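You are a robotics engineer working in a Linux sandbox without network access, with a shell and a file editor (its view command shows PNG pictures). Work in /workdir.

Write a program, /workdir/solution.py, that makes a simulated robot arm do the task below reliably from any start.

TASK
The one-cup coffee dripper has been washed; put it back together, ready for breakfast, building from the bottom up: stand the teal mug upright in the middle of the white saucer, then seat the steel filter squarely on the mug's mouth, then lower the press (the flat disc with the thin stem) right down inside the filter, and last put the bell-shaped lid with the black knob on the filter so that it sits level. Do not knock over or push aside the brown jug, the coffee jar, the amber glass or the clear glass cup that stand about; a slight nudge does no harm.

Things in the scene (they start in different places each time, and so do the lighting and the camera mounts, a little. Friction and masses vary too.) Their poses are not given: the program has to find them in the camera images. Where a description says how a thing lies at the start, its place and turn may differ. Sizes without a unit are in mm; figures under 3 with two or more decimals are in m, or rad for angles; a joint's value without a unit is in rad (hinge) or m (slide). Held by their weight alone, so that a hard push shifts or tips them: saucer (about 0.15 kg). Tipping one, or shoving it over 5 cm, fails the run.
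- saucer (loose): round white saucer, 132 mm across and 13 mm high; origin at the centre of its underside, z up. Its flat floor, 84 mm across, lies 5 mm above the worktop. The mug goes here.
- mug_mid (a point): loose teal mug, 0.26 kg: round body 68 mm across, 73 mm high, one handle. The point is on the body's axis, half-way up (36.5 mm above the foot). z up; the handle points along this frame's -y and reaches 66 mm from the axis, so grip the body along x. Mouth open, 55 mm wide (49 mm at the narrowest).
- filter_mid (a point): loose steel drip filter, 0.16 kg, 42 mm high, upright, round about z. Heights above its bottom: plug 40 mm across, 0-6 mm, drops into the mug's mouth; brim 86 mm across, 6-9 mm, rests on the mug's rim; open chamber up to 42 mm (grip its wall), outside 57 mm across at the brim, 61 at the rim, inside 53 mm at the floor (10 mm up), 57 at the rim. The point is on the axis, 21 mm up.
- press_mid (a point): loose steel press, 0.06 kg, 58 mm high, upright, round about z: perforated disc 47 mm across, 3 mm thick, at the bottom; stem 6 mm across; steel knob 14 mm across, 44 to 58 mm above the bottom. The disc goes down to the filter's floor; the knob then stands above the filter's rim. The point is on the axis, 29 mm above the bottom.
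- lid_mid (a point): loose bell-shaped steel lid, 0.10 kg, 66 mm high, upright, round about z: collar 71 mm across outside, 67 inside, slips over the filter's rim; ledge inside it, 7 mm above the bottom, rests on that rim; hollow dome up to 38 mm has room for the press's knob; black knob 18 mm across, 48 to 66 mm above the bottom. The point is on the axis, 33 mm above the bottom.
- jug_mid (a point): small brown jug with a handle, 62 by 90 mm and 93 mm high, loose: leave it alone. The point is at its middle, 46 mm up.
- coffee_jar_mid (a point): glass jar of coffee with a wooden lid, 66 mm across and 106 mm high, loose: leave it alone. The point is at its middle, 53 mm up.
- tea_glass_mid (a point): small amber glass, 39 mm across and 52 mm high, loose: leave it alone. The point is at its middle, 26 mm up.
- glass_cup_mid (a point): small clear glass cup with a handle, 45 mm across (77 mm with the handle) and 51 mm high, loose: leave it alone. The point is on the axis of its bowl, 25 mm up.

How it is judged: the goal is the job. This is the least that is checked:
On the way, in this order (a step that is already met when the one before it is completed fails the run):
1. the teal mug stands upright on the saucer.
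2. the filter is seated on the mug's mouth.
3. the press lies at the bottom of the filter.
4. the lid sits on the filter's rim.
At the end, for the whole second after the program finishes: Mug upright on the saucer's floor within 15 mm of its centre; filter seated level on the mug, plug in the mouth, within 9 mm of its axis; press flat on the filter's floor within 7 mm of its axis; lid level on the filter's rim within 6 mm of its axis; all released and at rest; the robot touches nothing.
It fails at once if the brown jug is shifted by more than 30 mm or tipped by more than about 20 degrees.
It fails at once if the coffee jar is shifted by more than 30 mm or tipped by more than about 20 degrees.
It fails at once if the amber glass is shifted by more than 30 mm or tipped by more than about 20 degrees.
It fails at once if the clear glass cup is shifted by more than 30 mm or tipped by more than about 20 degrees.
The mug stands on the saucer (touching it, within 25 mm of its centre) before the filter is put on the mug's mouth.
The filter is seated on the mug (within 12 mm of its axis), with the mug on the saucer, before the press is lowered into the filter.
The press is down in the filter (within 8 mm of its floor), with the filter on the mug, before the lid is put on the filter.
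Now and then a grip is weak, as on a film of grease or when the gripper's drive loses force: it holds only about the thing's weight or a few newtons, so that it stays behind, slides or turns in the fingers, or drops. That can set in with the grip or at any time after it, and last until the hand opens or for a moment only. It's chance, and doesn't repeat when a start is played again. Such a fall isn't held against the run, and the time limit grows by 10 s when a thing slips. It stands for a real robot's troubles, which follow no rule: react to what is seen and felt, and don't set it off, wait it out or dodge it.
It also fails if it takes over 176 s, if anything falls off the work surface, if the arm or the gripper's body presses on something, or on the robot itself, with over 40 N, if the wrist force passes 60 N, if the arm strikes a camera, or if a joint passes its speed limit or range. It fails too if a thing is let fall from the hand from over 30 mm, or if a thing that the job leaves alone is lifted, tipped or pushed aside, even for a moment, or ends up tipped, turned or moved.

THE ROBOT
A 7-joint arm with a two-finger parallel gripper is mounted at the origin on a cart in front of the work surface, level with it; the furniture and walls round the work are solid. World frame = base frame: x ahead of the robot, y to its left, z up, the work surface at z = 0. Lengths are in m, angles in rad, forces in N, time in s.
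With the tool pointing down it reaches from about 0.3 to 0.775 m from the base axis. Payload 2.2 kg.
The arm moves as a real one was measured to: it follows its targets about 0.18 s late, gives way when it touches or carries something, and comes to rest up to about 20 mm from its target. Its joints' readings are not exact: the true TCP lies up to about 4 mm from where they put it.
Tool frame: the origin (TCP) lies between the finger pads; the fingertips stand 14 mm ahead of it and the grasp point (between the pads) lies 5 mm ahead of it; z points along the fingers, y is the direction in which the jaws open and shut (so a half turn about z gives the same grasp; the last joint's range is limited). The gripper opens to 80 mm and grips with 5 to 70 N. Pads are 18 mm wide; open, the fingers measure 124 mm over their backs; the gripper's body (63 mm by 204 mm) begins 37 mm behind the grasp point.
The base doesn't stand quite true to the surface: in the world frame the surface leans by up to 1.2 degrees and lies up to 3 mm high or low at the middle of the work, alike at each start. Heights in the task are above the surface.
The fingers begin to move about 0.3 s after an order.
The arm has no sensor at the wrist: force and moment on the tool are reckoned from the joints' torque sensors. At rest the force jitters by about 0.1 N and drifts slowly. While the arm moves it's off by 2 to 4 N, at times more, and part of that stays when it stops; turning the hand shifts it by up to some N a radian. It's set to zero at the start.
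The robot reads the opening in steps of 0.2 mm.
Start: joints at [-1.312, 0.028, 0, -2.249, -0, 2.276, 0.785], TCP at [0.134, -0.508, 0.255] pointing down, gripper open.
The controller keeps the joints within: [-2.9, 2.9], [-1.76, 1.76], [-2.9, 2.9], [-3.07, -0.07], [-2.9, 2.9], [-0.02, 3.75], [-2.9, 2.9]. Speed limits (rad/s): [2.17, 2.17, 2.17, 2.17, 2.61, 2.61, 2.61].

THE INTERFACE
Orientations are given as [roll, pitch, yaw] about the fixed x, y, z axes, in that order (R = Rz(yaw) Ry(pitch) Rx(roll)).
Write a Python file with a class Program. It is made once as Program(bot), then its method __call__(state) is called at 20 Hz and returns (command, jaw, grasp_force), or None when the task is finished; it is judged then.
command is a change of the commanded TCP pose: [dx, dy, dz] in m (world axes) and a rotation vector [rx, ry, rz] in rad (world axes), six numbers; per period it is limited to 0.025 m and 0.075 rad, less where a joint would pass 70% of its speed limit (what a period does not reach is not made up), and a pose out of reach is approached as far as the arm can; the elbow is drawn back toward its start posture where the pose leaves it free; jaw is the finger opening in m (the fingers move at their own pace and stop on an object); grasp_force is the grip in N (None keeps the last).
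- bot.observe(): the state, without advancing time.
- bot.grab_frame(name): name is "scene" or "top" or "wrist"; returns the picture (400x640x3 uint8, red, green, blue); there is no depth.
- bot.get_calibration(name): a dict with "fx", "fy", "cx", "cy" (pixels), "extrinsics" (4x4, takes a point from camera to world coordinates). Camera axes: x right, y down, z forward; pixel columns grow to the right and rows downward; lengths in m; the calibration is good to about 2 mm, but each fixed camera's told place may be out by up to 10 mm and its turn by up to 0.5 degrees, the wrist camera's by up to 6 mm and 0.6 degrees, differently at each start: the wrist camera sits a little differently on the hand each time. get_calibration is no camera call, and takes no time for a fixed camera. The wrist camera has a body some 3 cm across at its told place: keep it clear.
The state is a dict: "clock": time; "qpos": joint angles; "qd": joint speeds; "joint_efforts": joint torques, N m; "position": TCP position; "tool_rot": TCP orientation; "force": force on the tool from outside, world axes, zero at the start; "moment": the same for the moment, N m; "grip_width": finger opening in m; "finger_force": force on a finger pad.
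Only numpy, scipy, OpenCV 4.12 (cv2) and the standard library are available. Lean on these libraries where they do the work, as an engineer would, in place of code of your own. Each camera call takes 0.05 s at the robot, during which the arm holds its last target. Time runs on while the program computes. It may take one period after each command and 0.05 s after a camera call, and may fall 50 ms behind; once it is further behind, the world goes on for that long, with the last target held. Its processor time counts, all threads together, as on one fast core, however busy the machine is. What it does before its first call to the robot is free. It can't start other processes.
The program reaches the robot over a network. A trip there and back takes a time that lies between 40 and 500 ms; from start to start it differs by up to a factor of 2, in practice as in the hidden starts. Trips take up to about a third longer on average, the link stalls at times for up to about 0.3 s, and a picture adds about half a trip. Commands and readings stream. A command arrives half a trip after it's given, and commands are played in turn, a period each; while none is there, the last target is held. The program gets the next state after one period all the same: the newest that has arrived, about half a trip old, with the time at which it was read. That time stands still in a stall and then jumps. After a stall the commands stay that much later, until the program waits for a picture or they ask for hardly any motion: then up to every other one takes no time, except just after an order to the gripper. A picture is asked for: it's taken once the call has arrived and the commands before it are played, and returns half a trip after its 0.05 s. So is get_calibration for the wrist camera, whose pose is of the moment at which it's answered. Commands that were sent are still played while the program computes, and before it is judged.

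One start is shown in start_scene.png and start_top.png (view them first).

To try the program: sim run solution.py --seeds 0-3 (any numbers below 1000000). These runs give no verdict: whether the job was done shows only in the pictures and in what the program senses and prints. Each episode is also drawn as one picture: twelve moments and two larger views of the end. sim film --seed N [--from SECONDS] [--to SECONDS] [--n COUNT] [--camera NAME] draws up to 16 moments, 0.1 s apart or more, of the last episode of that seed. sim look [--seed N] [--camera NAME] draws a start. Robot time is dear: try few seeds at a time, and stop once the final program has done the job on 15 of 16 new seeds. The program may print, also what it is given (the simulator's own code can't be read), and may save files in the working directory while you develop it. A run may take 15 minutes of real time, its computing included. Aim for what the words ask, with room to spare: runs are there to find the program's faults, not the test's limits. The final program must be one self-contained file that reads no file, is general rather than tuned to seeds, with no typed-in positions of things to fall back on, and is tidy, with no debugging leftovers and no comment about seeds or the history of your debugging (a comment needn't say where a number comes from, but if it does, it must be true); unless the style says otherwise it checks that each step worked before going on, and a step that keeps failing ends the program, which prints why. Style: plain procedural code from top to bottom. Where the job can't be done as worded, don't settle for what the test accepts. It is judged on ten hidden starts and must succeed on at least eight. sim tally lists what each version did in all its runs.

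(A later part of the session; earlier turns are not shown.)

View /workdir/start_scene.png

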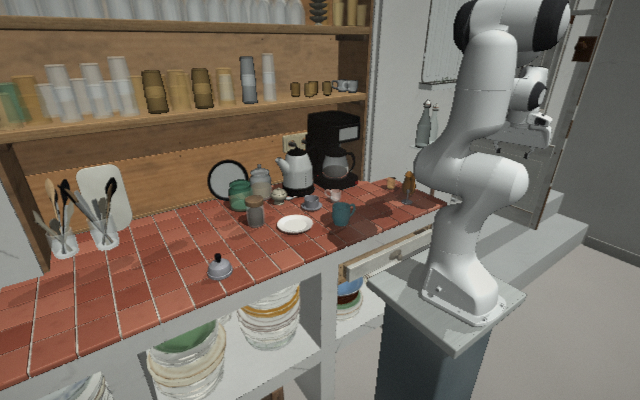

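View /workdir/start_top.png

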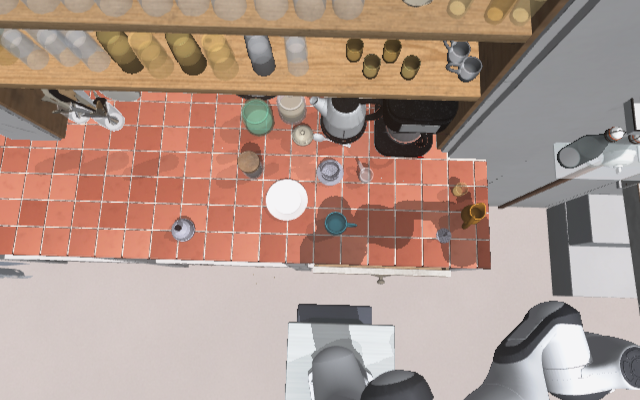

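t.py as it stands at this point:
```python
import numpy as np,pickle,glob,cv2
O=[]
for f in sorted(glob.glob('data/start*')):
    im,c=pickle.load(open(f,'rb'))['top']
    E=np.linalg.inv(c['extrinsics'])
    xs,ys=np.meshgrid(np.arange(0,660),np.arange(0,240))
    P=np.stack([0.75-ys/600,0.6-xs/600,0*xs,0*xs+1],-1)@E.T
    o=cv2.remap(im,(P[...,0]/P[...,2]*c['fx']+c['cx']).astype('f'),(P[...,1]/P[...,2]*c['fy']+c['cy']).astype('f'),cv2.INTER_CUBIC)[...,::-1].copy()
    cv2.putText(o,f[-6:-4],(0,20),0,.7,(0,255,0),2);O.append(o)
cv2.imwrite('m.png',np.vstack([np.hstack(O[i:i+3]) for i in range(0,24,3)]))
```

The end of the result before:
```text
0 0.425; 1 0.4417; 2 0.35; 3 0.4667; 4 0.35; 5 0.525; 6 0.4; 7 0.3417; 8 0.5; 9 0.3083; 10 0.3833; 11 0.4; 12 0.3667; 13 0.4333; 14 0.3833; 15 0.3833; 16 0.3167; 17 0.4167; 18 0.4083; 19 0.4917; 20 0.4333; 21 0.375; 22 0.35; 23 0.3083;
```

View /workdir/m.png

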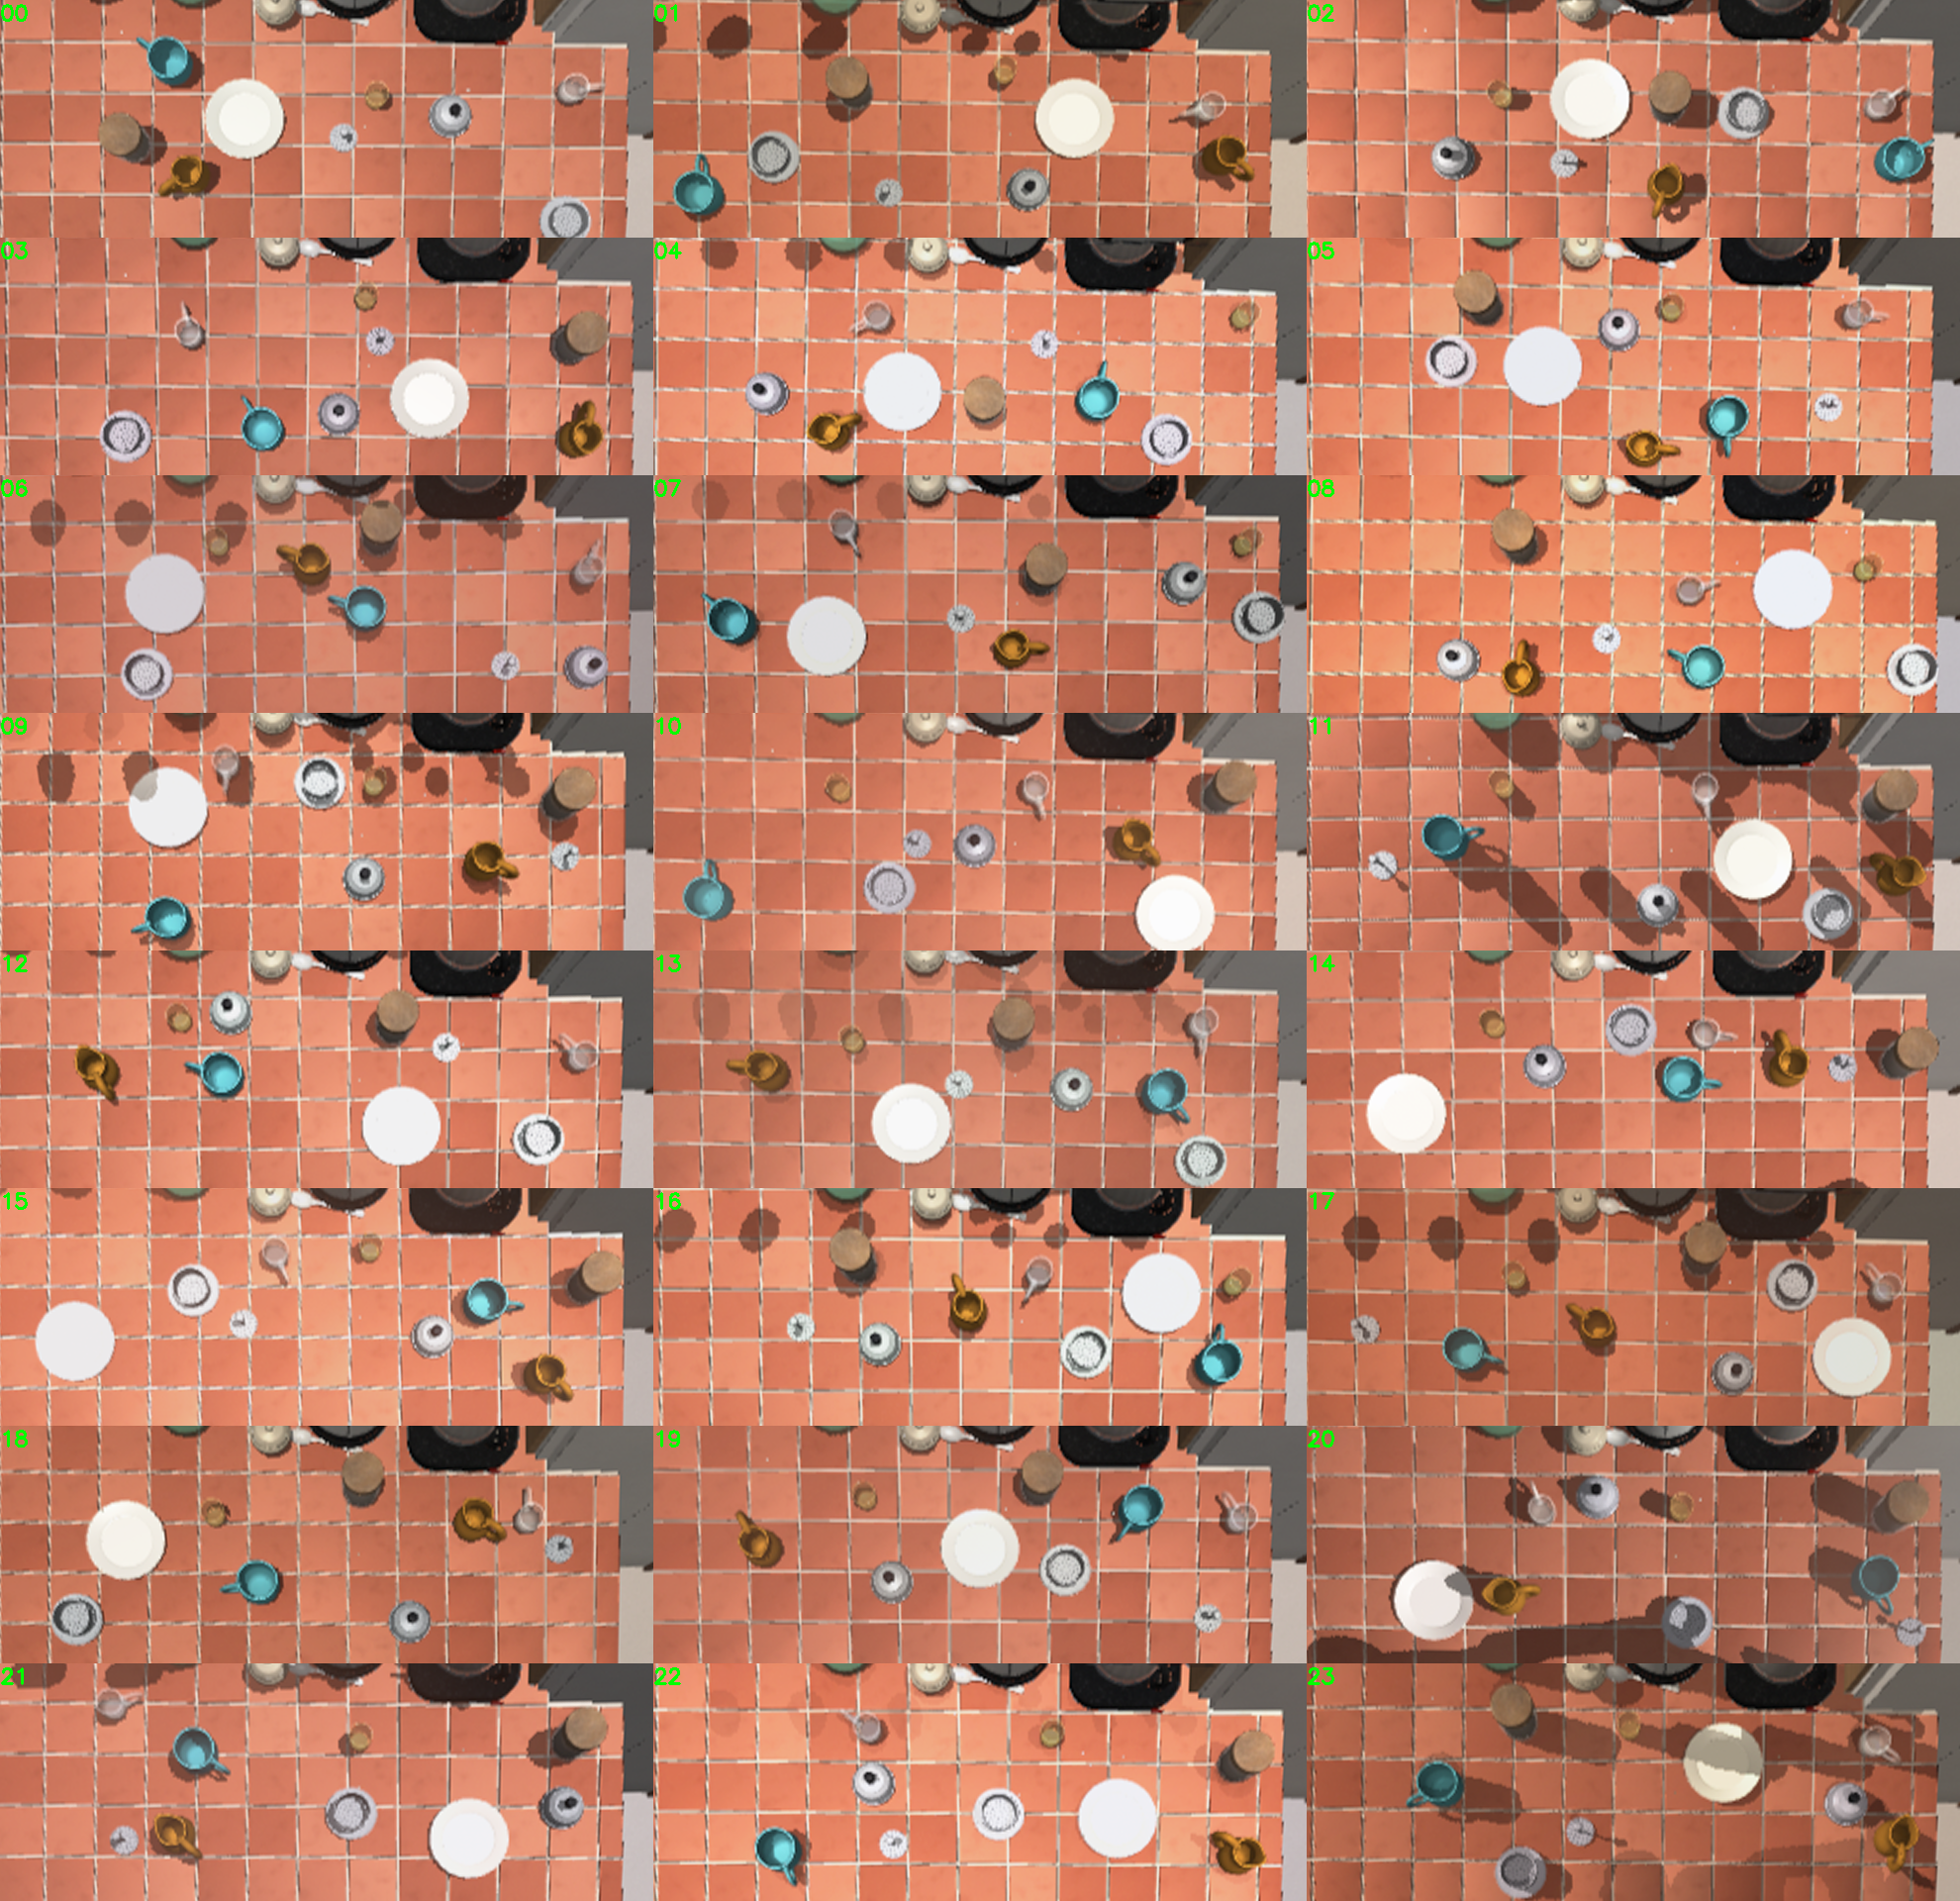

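```bash
cd /workdir; cat > t.py <<'E'
import numpy as np,pickle,glob,cv2
O=[]
for s in (0,4,6,8,11,13,14,20,23):
    im,c=pickle.load(open(f'data/start_{s:02d}.pkl','rb'))['top']
    E=np.linalg.inv(c['extrinsics'])
    xs,ys=np.meshgrid(np.arange(0,660),np.arange(0,240))
    P=np.stack([0.73-ys/600,0.6-xs/600,0*xs,0*xs+1],-1)@E.T
    o=cv2.remap(im,(P[...,0]/P[...,2]*c['fx']+c['cx']).astype('f'),(P[...,1]/P[...,2]*c['fy']+c['cy']).astype('f'),cv2.INTER_LINEAR).astype('f')+3
    a=np.log(o[...,0]/o[...,1]);b=np.log(o[...,1]/o[...,2])
    print(s,np.median(a),np.median(b))
    cm=lambda v:cv2.applyColorMap(np.clip(v*255,0,255).astype('u1'),cv2.COLORMAP_TURBO)
    O.append(np.hstack([np.clip(o[...,::-1],0,255).astype('u1'),cm((a+.2)/1.0),cm((b+.2)/1.0)]))
cv2.imwrite('m.png',np.vstack(O))
E
python3 t.py
```

View /workdir/m.png

```text
0 0.4882548 0.23638876
4 0.42439315 0.24783617
6 0.48492926 0.20875478
8 0.45849982 0.3129999
11 0.49589998 0.22691007
13 0.46901888 0.22137207
14 0.50344557 0.24557054
20 0.47409362 0.21825355
23 0.5280674 0.2811674
```

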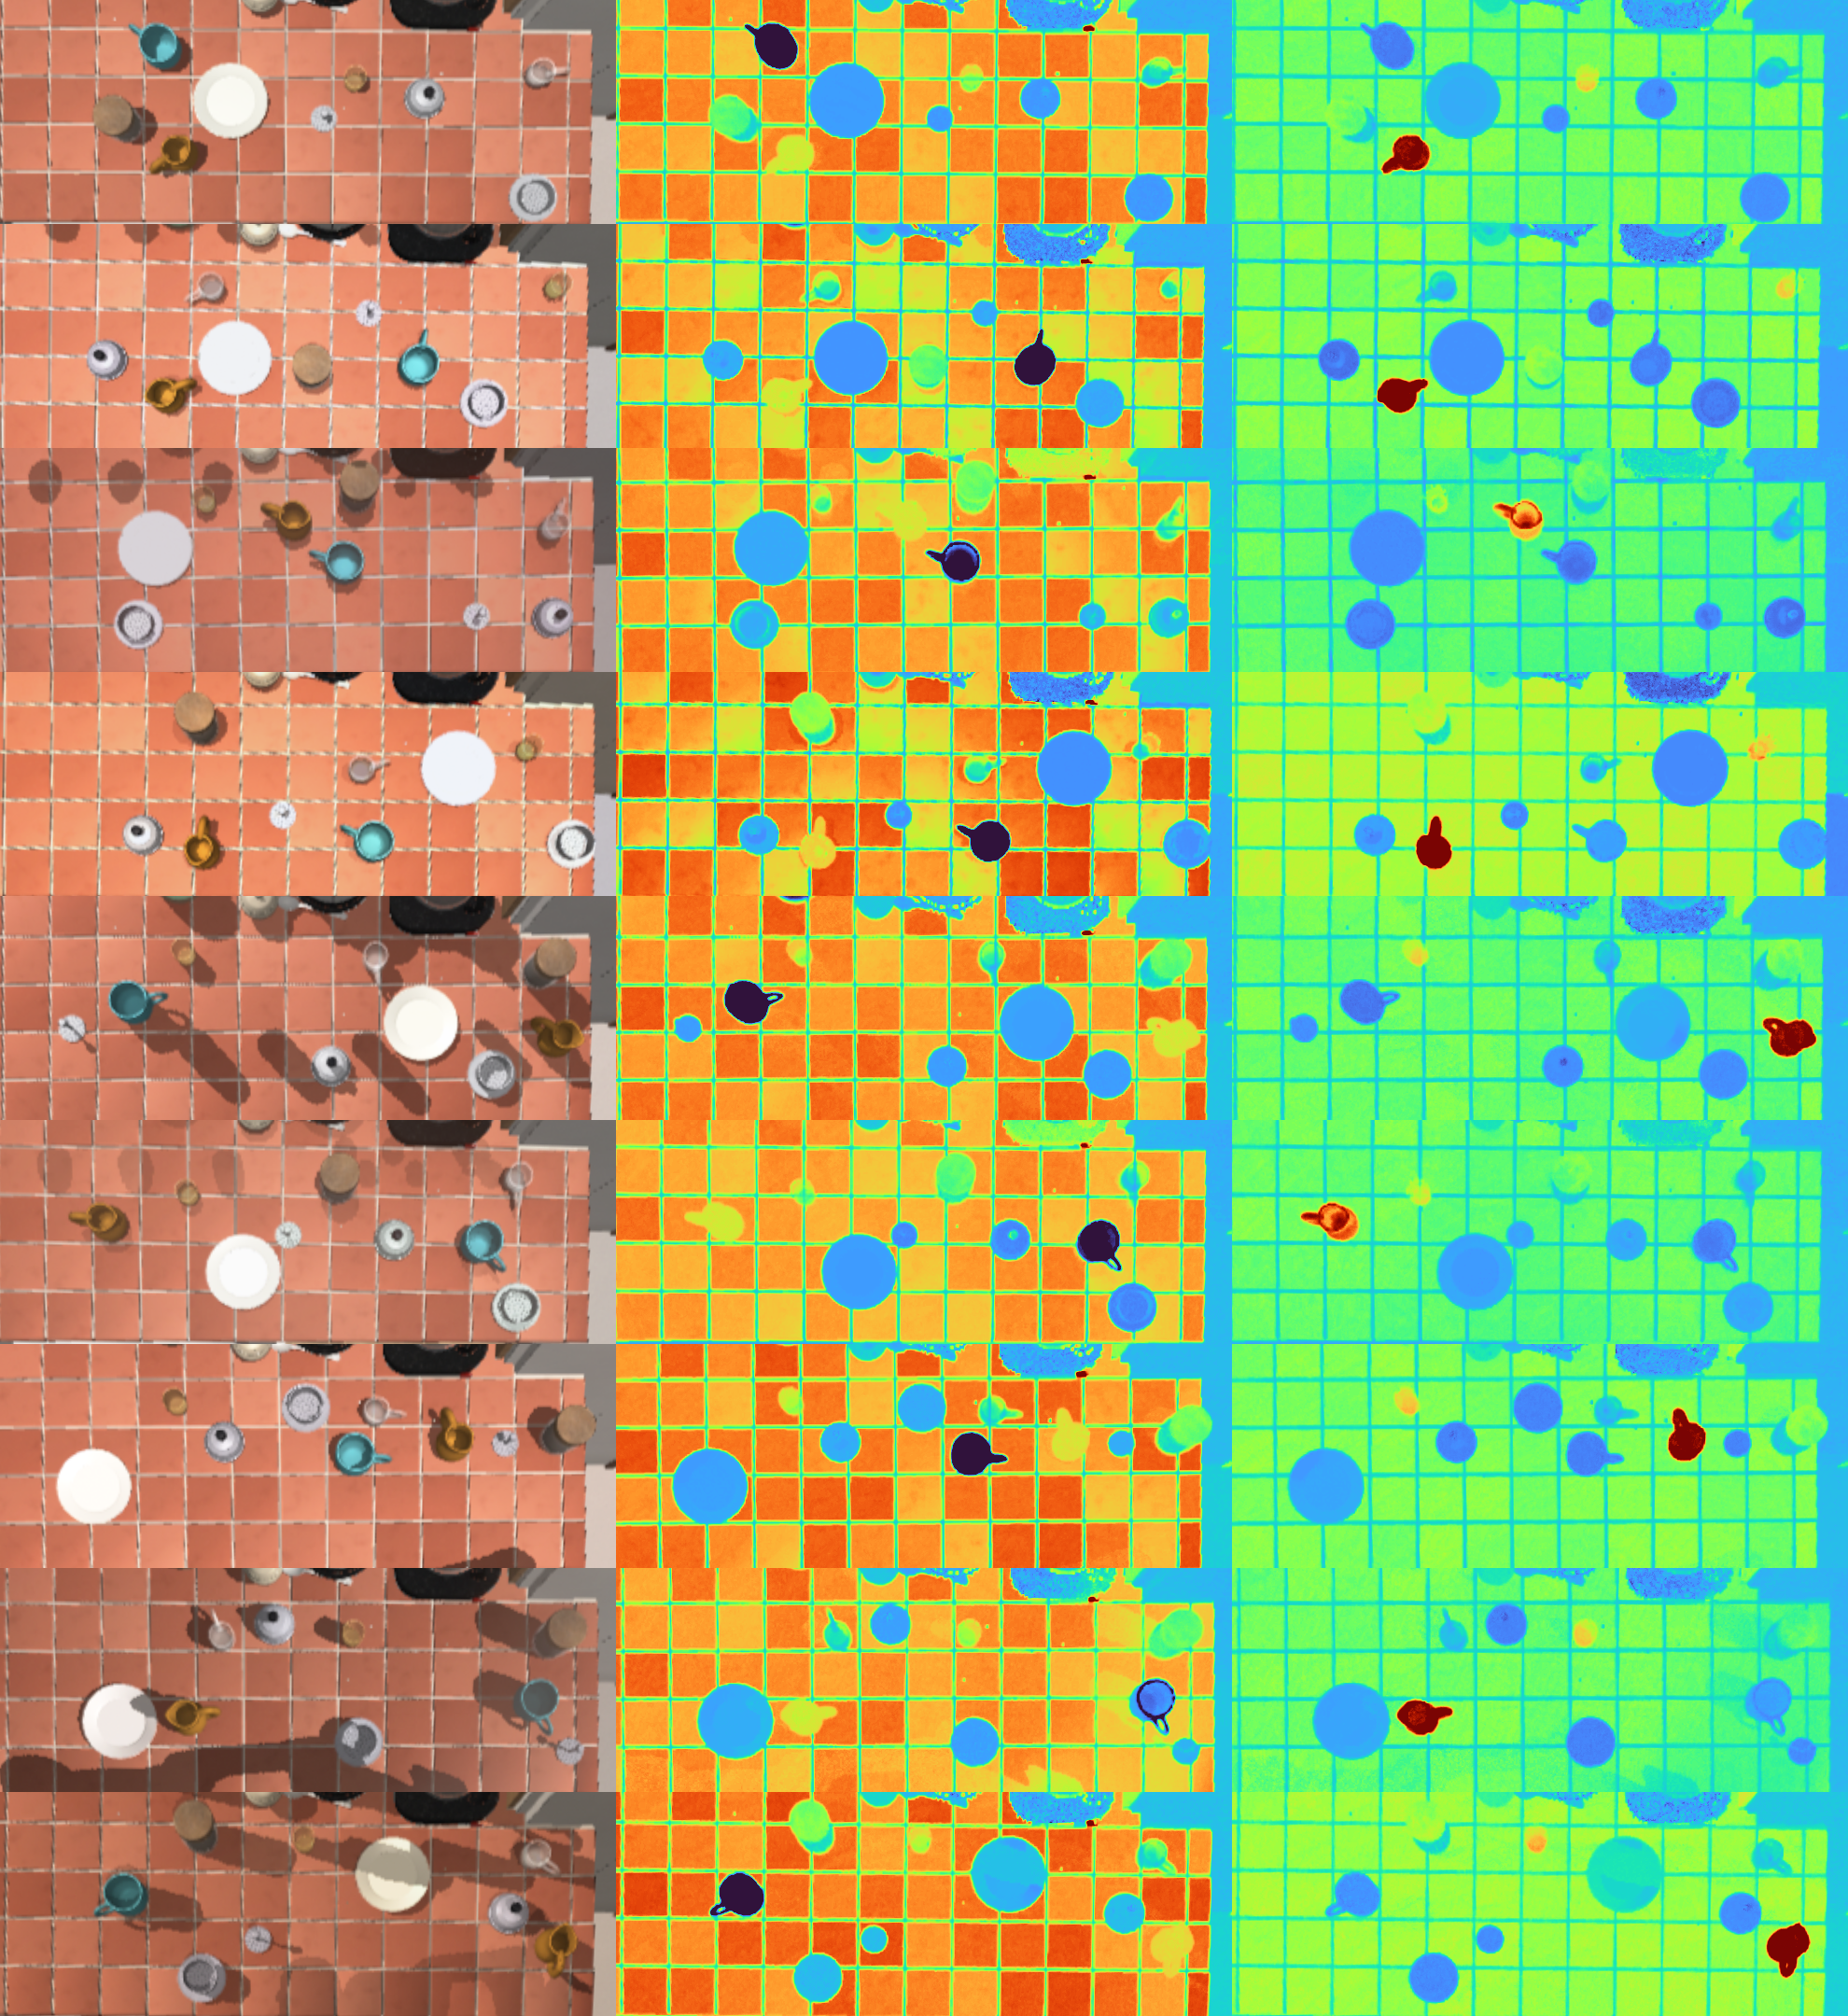

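```bash
cd /workdir; cat > t.py <<'E'
import numpy as np,pickle,glob,cv2
np.set_printoptions(precision=3,suppress=True)
d=pickle.load(open('data/start_02.pkl','rb'))
def P(c): return np.array([[c['fx'],0,c['cx']],[0,c['fy'],c['cy']],[0,0,1]])@np.linalg.inv(c['extrinsics'])[:3]
def tri(a,b):
    X=cv2.triangulatePoints(P(d['top'][1]),P(d['scene'][1]),np.array(a,'d')[:,None],np.array(b,'d')[:,None])[:,0];return X[:3]/X[3]
print('shelf',tri((466,87.5),(361,89.3)))
print('disp',tri((387,121),(335,124)),tri((427,120),(353,120.7)))
def box(im,c,lo,hi,col):
    C=np.array([[x,y,z,1] for x in (lo[0],hi[0]) for y in (lo[1],hi[1]) for z in (lo[2],hi[2])])@P(c).T
    C=(C[:,:2]/C[:,2:]*3+1).astype(int)
    for i in range(8):
        for k in (1,2,4):
            if not i&k: cv2.line(im,tuple(map(int,C[i])),tuple(map(int,C[i|k])),col)
O=[]
for n in('top','scene'):
    im=cv2.resize(d[n][0][...,::-1],None,fx=3,fy=3,interpolation=cv2.INTER_CUBIC)
    box(im,d[n][1],(.68,-.27,0),(.9,-.08,.29),(0,255,0))
    box(im,d[n][1],(.71,-.08,0),(.9,.1,.2),(255,255,0))
    box(im,d[n][1],(.72,-.32,.36),(.9,.7,.39),(0,255,255))
    box(im,d[n][1],(.685,-.7,0),(.9,-.31,.7),(255,0,255))
    O.append(im[:800,500:1800])
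cv2.imwrite('m.png',np.vstack(O))
E
python3 t.py
```

View /workdir/m.png

```text
shelf [ 0.714 -0.305  0.389]
disp [ 0.678 -0.129  0.273] [ 0.68  -0.234  0.27 ]
```

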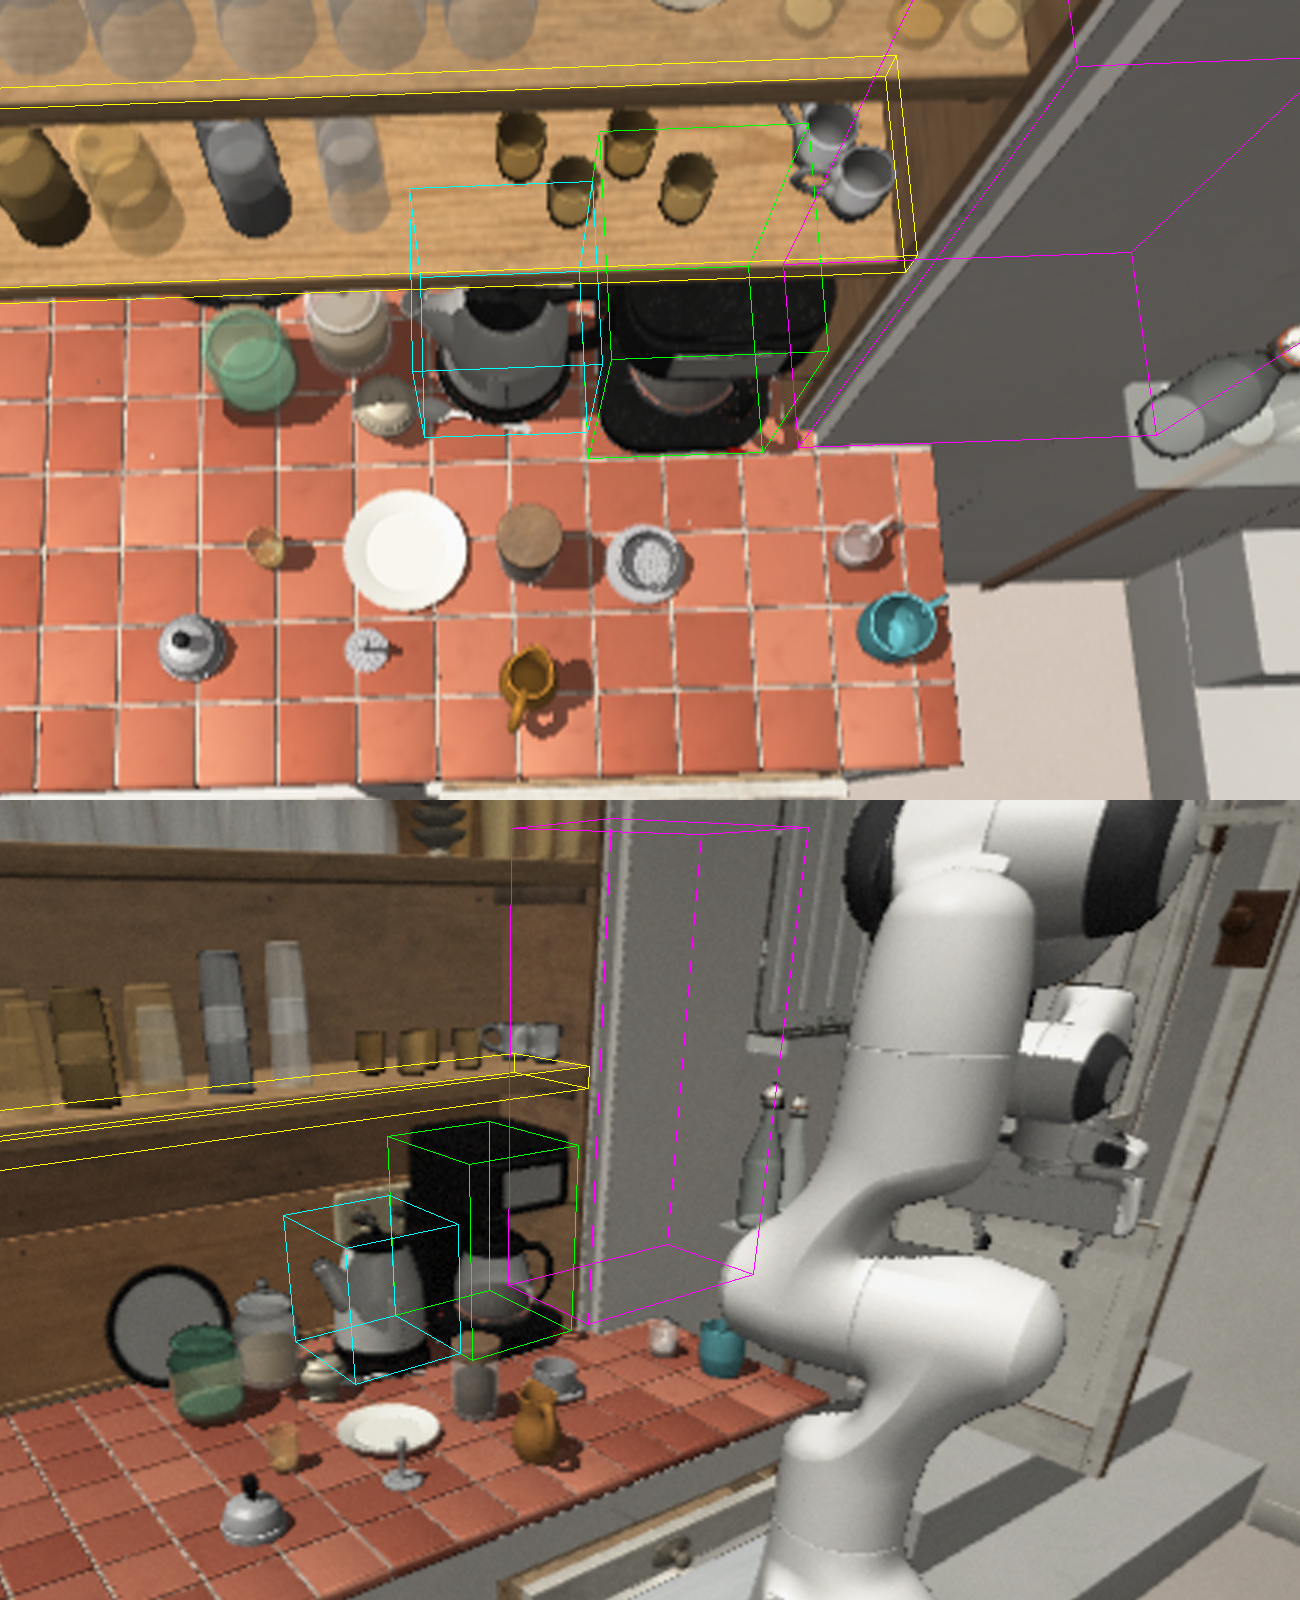

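```bash
cd /workdir; cat > survey.py <<'E'
import cv2
import numpy as np
from scipy.spatial.transform import Rotation

WORK_X, WORK_Y = (0.30, 0.74), (-0.52, 0.66)
CELL = 0.002

def project(cam, points):
    p = (points - cam["extrinsics"][:3, 3]) @ cam["extrinsics"][:3, :3]
    return p[..., :2] / p[..., 2:] * (cam["fx"], cam["fy"]) + (cam["cx"], cam["cy"])

def sample(image, pixels):
    return cv2.remap(image, pixels.astype(np.float32), None, cv2.INTER_LINEAR, borderMode=cv2.BORDER_REPLICATE)

def ramp(v, lo, hi):
    return np.clip((v - lo) / (hi - lo), 0, 1).astype(np.float32)

def ring_mean(m, r0, r1):
    n = int(r1 / CELL) + 1
    d = np.hypot(*np.mgrid[-n:n + 1, -n:n + 1]) * CELL
    k = ((d >= r0) & (d <= r1)).astype(np.float32)
    return cv2.filter2D(m, -1, k / k.sum())

def survey(image, cam):
    xs, ys = np.meshgrid(np.arange(*WORK_X, CELL), np.arange(*WORK_Y, CELL), indexing="ij")
    rgb = image.astype(np.float32) + 3
    a = np.log(rgb[..., 0] / rgb[..., 1]); b = np.log(rgb[..., 1] / rgb[..., 2])
    flat = lambda m, z: sample(m, project(cam, np.dstack([xs, ys, np.full_like(xs, z)])))
    a0, b0 = np.median(flat(a, 0)), np.median(flat(b, 0))
    hue = np.degrees(np.arctan2(b - b0 + 0.23, a - a0 + 0.48))
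    grey = ramp(a - a0, -0.18, -0.42)
    maps = dict(teal=ramp(a - a0, -0.40, -0.70), grey=grey, yellow=ramp(b - b0, 0.15, 0.45),
        wood=ramp(a - a0, -0.08, -0.17) * ramp(b - b0, -0.12, -0.05),
        amber=ramp((b - b0) - (a - a0), 0.08, 0.22),
        pale=ramp(a - a0, -0.1, -0.3) * ramp(b - b0, -0.03, -0.10))
    free = (xs > 0.36) & (xs < 0.675) & (ys > -0.44) & (ys < 0.60)
    out = {}
    for name, col, z, r in (("mug", "teal", .055, .032), ("saucer", "grey", .013, .066), ("filter", "grey", .009, .043),
                  ("lid", "grey", .008, .0355), ("press", "grey", .003, .0235), ("jug", "yellow", .05, .03),
                  ("jar", "wood", .106, .033), ("glass", "amber", .025, .0185), ("cup", "pale", .025, .0225)):
        m = flat(maps[col], z)
        s = np.minimum(ring_mean(m, 0, r - .002), ring_mean(m, r - .007, r - .002)) - ring_mean(m, r + .003, r + .009)
        s[~free] = -1
        i = np.unravel_index(s.argmax(), s.shape)
        p = np.array([xs[i], ys[i]])
        d = np.hypot(xs - p[0], ys - p[1])
        free &= d > r + 0.02
        out[name] = (p, s[i], s[free].max(), z, r)
    return out
E
cat > t.py <<'E'
import pickle,glob,time
from survey import *
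O=[]
for f in sorted(glob.glob('data/start*')):
    im,c=pickle.load(open(f,'rb'))['top']
    t=time.process_time();o=survey(im,c);t=time.process_time()-t
    print(f[-6:-4],' '.join('%s %.2f/%.2f'%(k,v[1],v[2]) for k,v in o.items()),'%.2f'%t)
    v=cv2.resize(im[...,::-1],None,fx=1.7,fy=1.7)
    for k,(p,s,_,z,r) in o.items():
        th=np.linspace(0,6.3,40);q=project(c,np.c_[p[0]+r*np.cos(th),p[1]+r*np.sin(th),z+0*th])*1.7+.35
        cv2.polylines(v,[q.round().astype(int)],0,(0,255,0));cv2.putText(v,k,tuple(q[0].astype(int)),0,.45,(255,0,0))
    O.append(v[230:470,220:870])
cv2.imwrite('m.png',np.vstack([np.hstack(O[i:i+3]) for i in range(0,24,3)]))
E
python3 t.py
```

View /workdir/m.png

```text
00 mug 0.69/0.25 saucer 0.91/0.21 filter 0.93/0.36 lid 0.92/0.31 press 0.90/0.48 jug 0.86/0.06 jar 0.96/0.22 glass 0.75/0.54 cup 0.59/0.23 1.48
01 mug 0.62/0.33 saucer 0.91/0.23 filter 0.88/0.36 lid 0.91/0.28 press 0.90/0.36 jug 0.67/0.11 jar 0.97/0.23 glass 0.71/0.55 cup 0.53/0.32 1.47
02 mug 0.67/0.23 saucer 0.92/0.21 filter 0.92/0.38 lid 0.94/0.28 press 0.93/0.56 jug 0.87/0.02 jar 0.98/0.22 glass 0.73/0.35 cup 0.75/0.18 1.50
03 mug 0.90/0.11 saucer 0.91/0.24 filter 0.91/0.36 lid 0.87/0.35 press 0.93/0.47 jug 0.72/0.12 jar 0.97/0.27 glass 0.69/0.57 cup 0.58/0.19 1.51
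04 mug 0.86/0.05 saucer 0.88/0.19 filter 0.78/0.30 lid 0.77/0.21 press 0.76/0.31 jug 0.80/0.06 jar 0.96/0.23 glass 0.70/0.25 cup 0.52/0.32 1.49
05 mug 0.89/0.06 saucer 0.88/0.18 filter 0.71/0.25 lid 0.65/0.30 press 0.86/0.28 jug 0.90/0.04 jar 0.89/0.21 glass 0.76/0.27 cup 0.53/0.34 1.45
06 mug 0.68/0.06 saucer 0.88/0.19 filter 0.88/0.32 lid 0.77/0.25 press 0.89/0.22 jug 0.47/0.10 jar 0.94/0.24 glass 0.63/0.28 cup 0.50/0.19 1.46
07 mug 0.67/0.32 saucer 0.90/0.21 filter 0.72/0.39 lid 0.90/0.33 press 0.91/0.51 jug 0.90/0.05 jar 0.98/0.28 glass 0.70/0.61 cup 0.68/0.29 1.47
08 mug 0.91/0.08 saucer 0.90/0.20 filter 0.74/0.33 lid 0.85/0.33 press 0.88/0.29 jug 0.88/0.07 jar 0.87/0.22 glass 0.80/0.35 cup 0.48/0.27 1.48
09 mug 0.79/0.24 saucer 0.92/0.23 filter 0.88/0.37 lid 0.88/0.29 press 0.89/0.36 jug 0.81/0.07 jar 0.96/0.19 glass 0.78/0.39 cup 0.60/0.17 1.51
10 mug 0.64/0.10 saucer 0.93/0.22 filter 0.89/0.34 lid 0.86/0.29 press 0.88/0.35 jug 0.66/0.03 jar 0.94/0.19 glass 0.72/0.43 cup 0.56/0.30 1.48
11 mug 0.69/0.29 saucer 0.91/0.21 filter 0.92/0.36 lid 0.93/0.32 press 0.96/0.45 jug 0.62/0.09 jar 0.95/0.26 glass 0.70/0.53 cup 0.68/0.33 1.49
12 mug 0.78/0.24 saucer 0.92/0.22 filter 0.95/0.38 lid 0.93/0.25 press 0.94/0.30 jug 0.68/0.07 jar 0.98/0.19 glass 0.86/0.40 cup 0.50/0.33 1.47
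13 mug 0.72/0.24 saucer 0.89/0.22 filter 0.95/0.37 lid 0.91/0.25 press 0.93/0.36 jug 0.53/0.15 jar 0.96/0.21 glass 0.75/0.57 cup 0.54/0.16 1.44
14 mug 0.78/0.18 saucer 0.95/0.20 filter 0.84/0.36 lid 0.93/0.30 press 0.88/0.44 jug 0.75/0.11 jar 0.96/0.24 glass 0.74/0.40 cup 0.57/0.23 1.39
15 mug 0.61/0.03 saucer 0.81/0.19 filter 0.73/0.24 lid 0.59/0.21 press 0.75/0.11 jug 0.37/0.07 jar 0.79/0.19 glass 0.65/0.31 cup 0.30/0.24 1.47
16 mug 0.65/0.27 saucer 0.95/0.24 filter 0.91/0.36 lid 0.92/0.27 press 0.90/0.31 jug 0.90/0.04 jar 0.97/0.21 glass 0.83/0.35 cup 0.55/0.32 1.48
17 mug 0.67/0.14 saucer 0.94/0.25 filter 0.93/0.35 lid 0.83/0.29 press 0.90/0.43 jug 0.64/0.08 jar 0.93/0.22 glass 0.68/0.50 cup 0.55/0.34 1.48
18 mug 0.82/0.36 saucer 0.91/0.23 filter 0.87/0.35 lid 0.93/0.35 press 0.92/0.47 jug 0.70/0.05 jar 0.97/0.24 glass 0.66/0.63 cup 0.65/0.24 1.47
19 mug 0.73/0.14 saucer 0.90/0.25 filter 0.94/0.35 lid 0.91/0.28 press 0.93/0.49 jug 0.49/0.13 jar 0.95/0.22 glass 0.79/0.51 cup 0.61/0.19 1.46
20 mug 0.29/0.18 saucer 0.91/0.23 filter 0.88/0.39 lid 0.92/0.27 press 0.90/0.46 jug 0.77/0.09 jar 0.89/0.22 glass 0.60/0.54 cup 0.66/0.26 1.38
21 mug 0.63/0.14 saucer 0.93/0.22 filter 0.90/0.38 lid 0.94/0.30 press 0.88/0.25 jug 0.48/0.05 jar 0.91/0.17 glass 0.69/0.36 cup 0.56/0.18 1.50
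22 mug 0.73/0.12 saucer 0.90/0.26 filter 0.94/0.36 lid 0.89/0.30 press 0.91/0.35 jug 0.63/0.05 jar 0.96/0.25 glass 0.79/0.38 cup 0.53/0.32 1.22
23 mug 0.65/0.21 saucer 0.92/0.19 filter 0.94/0.40 lid 0.94/0.34 press 0.89/0.55 jug 0.61/0.05 jar 0.96/0.26 glass 0.67/0.51 cup 0.56/0.27 1.18
```

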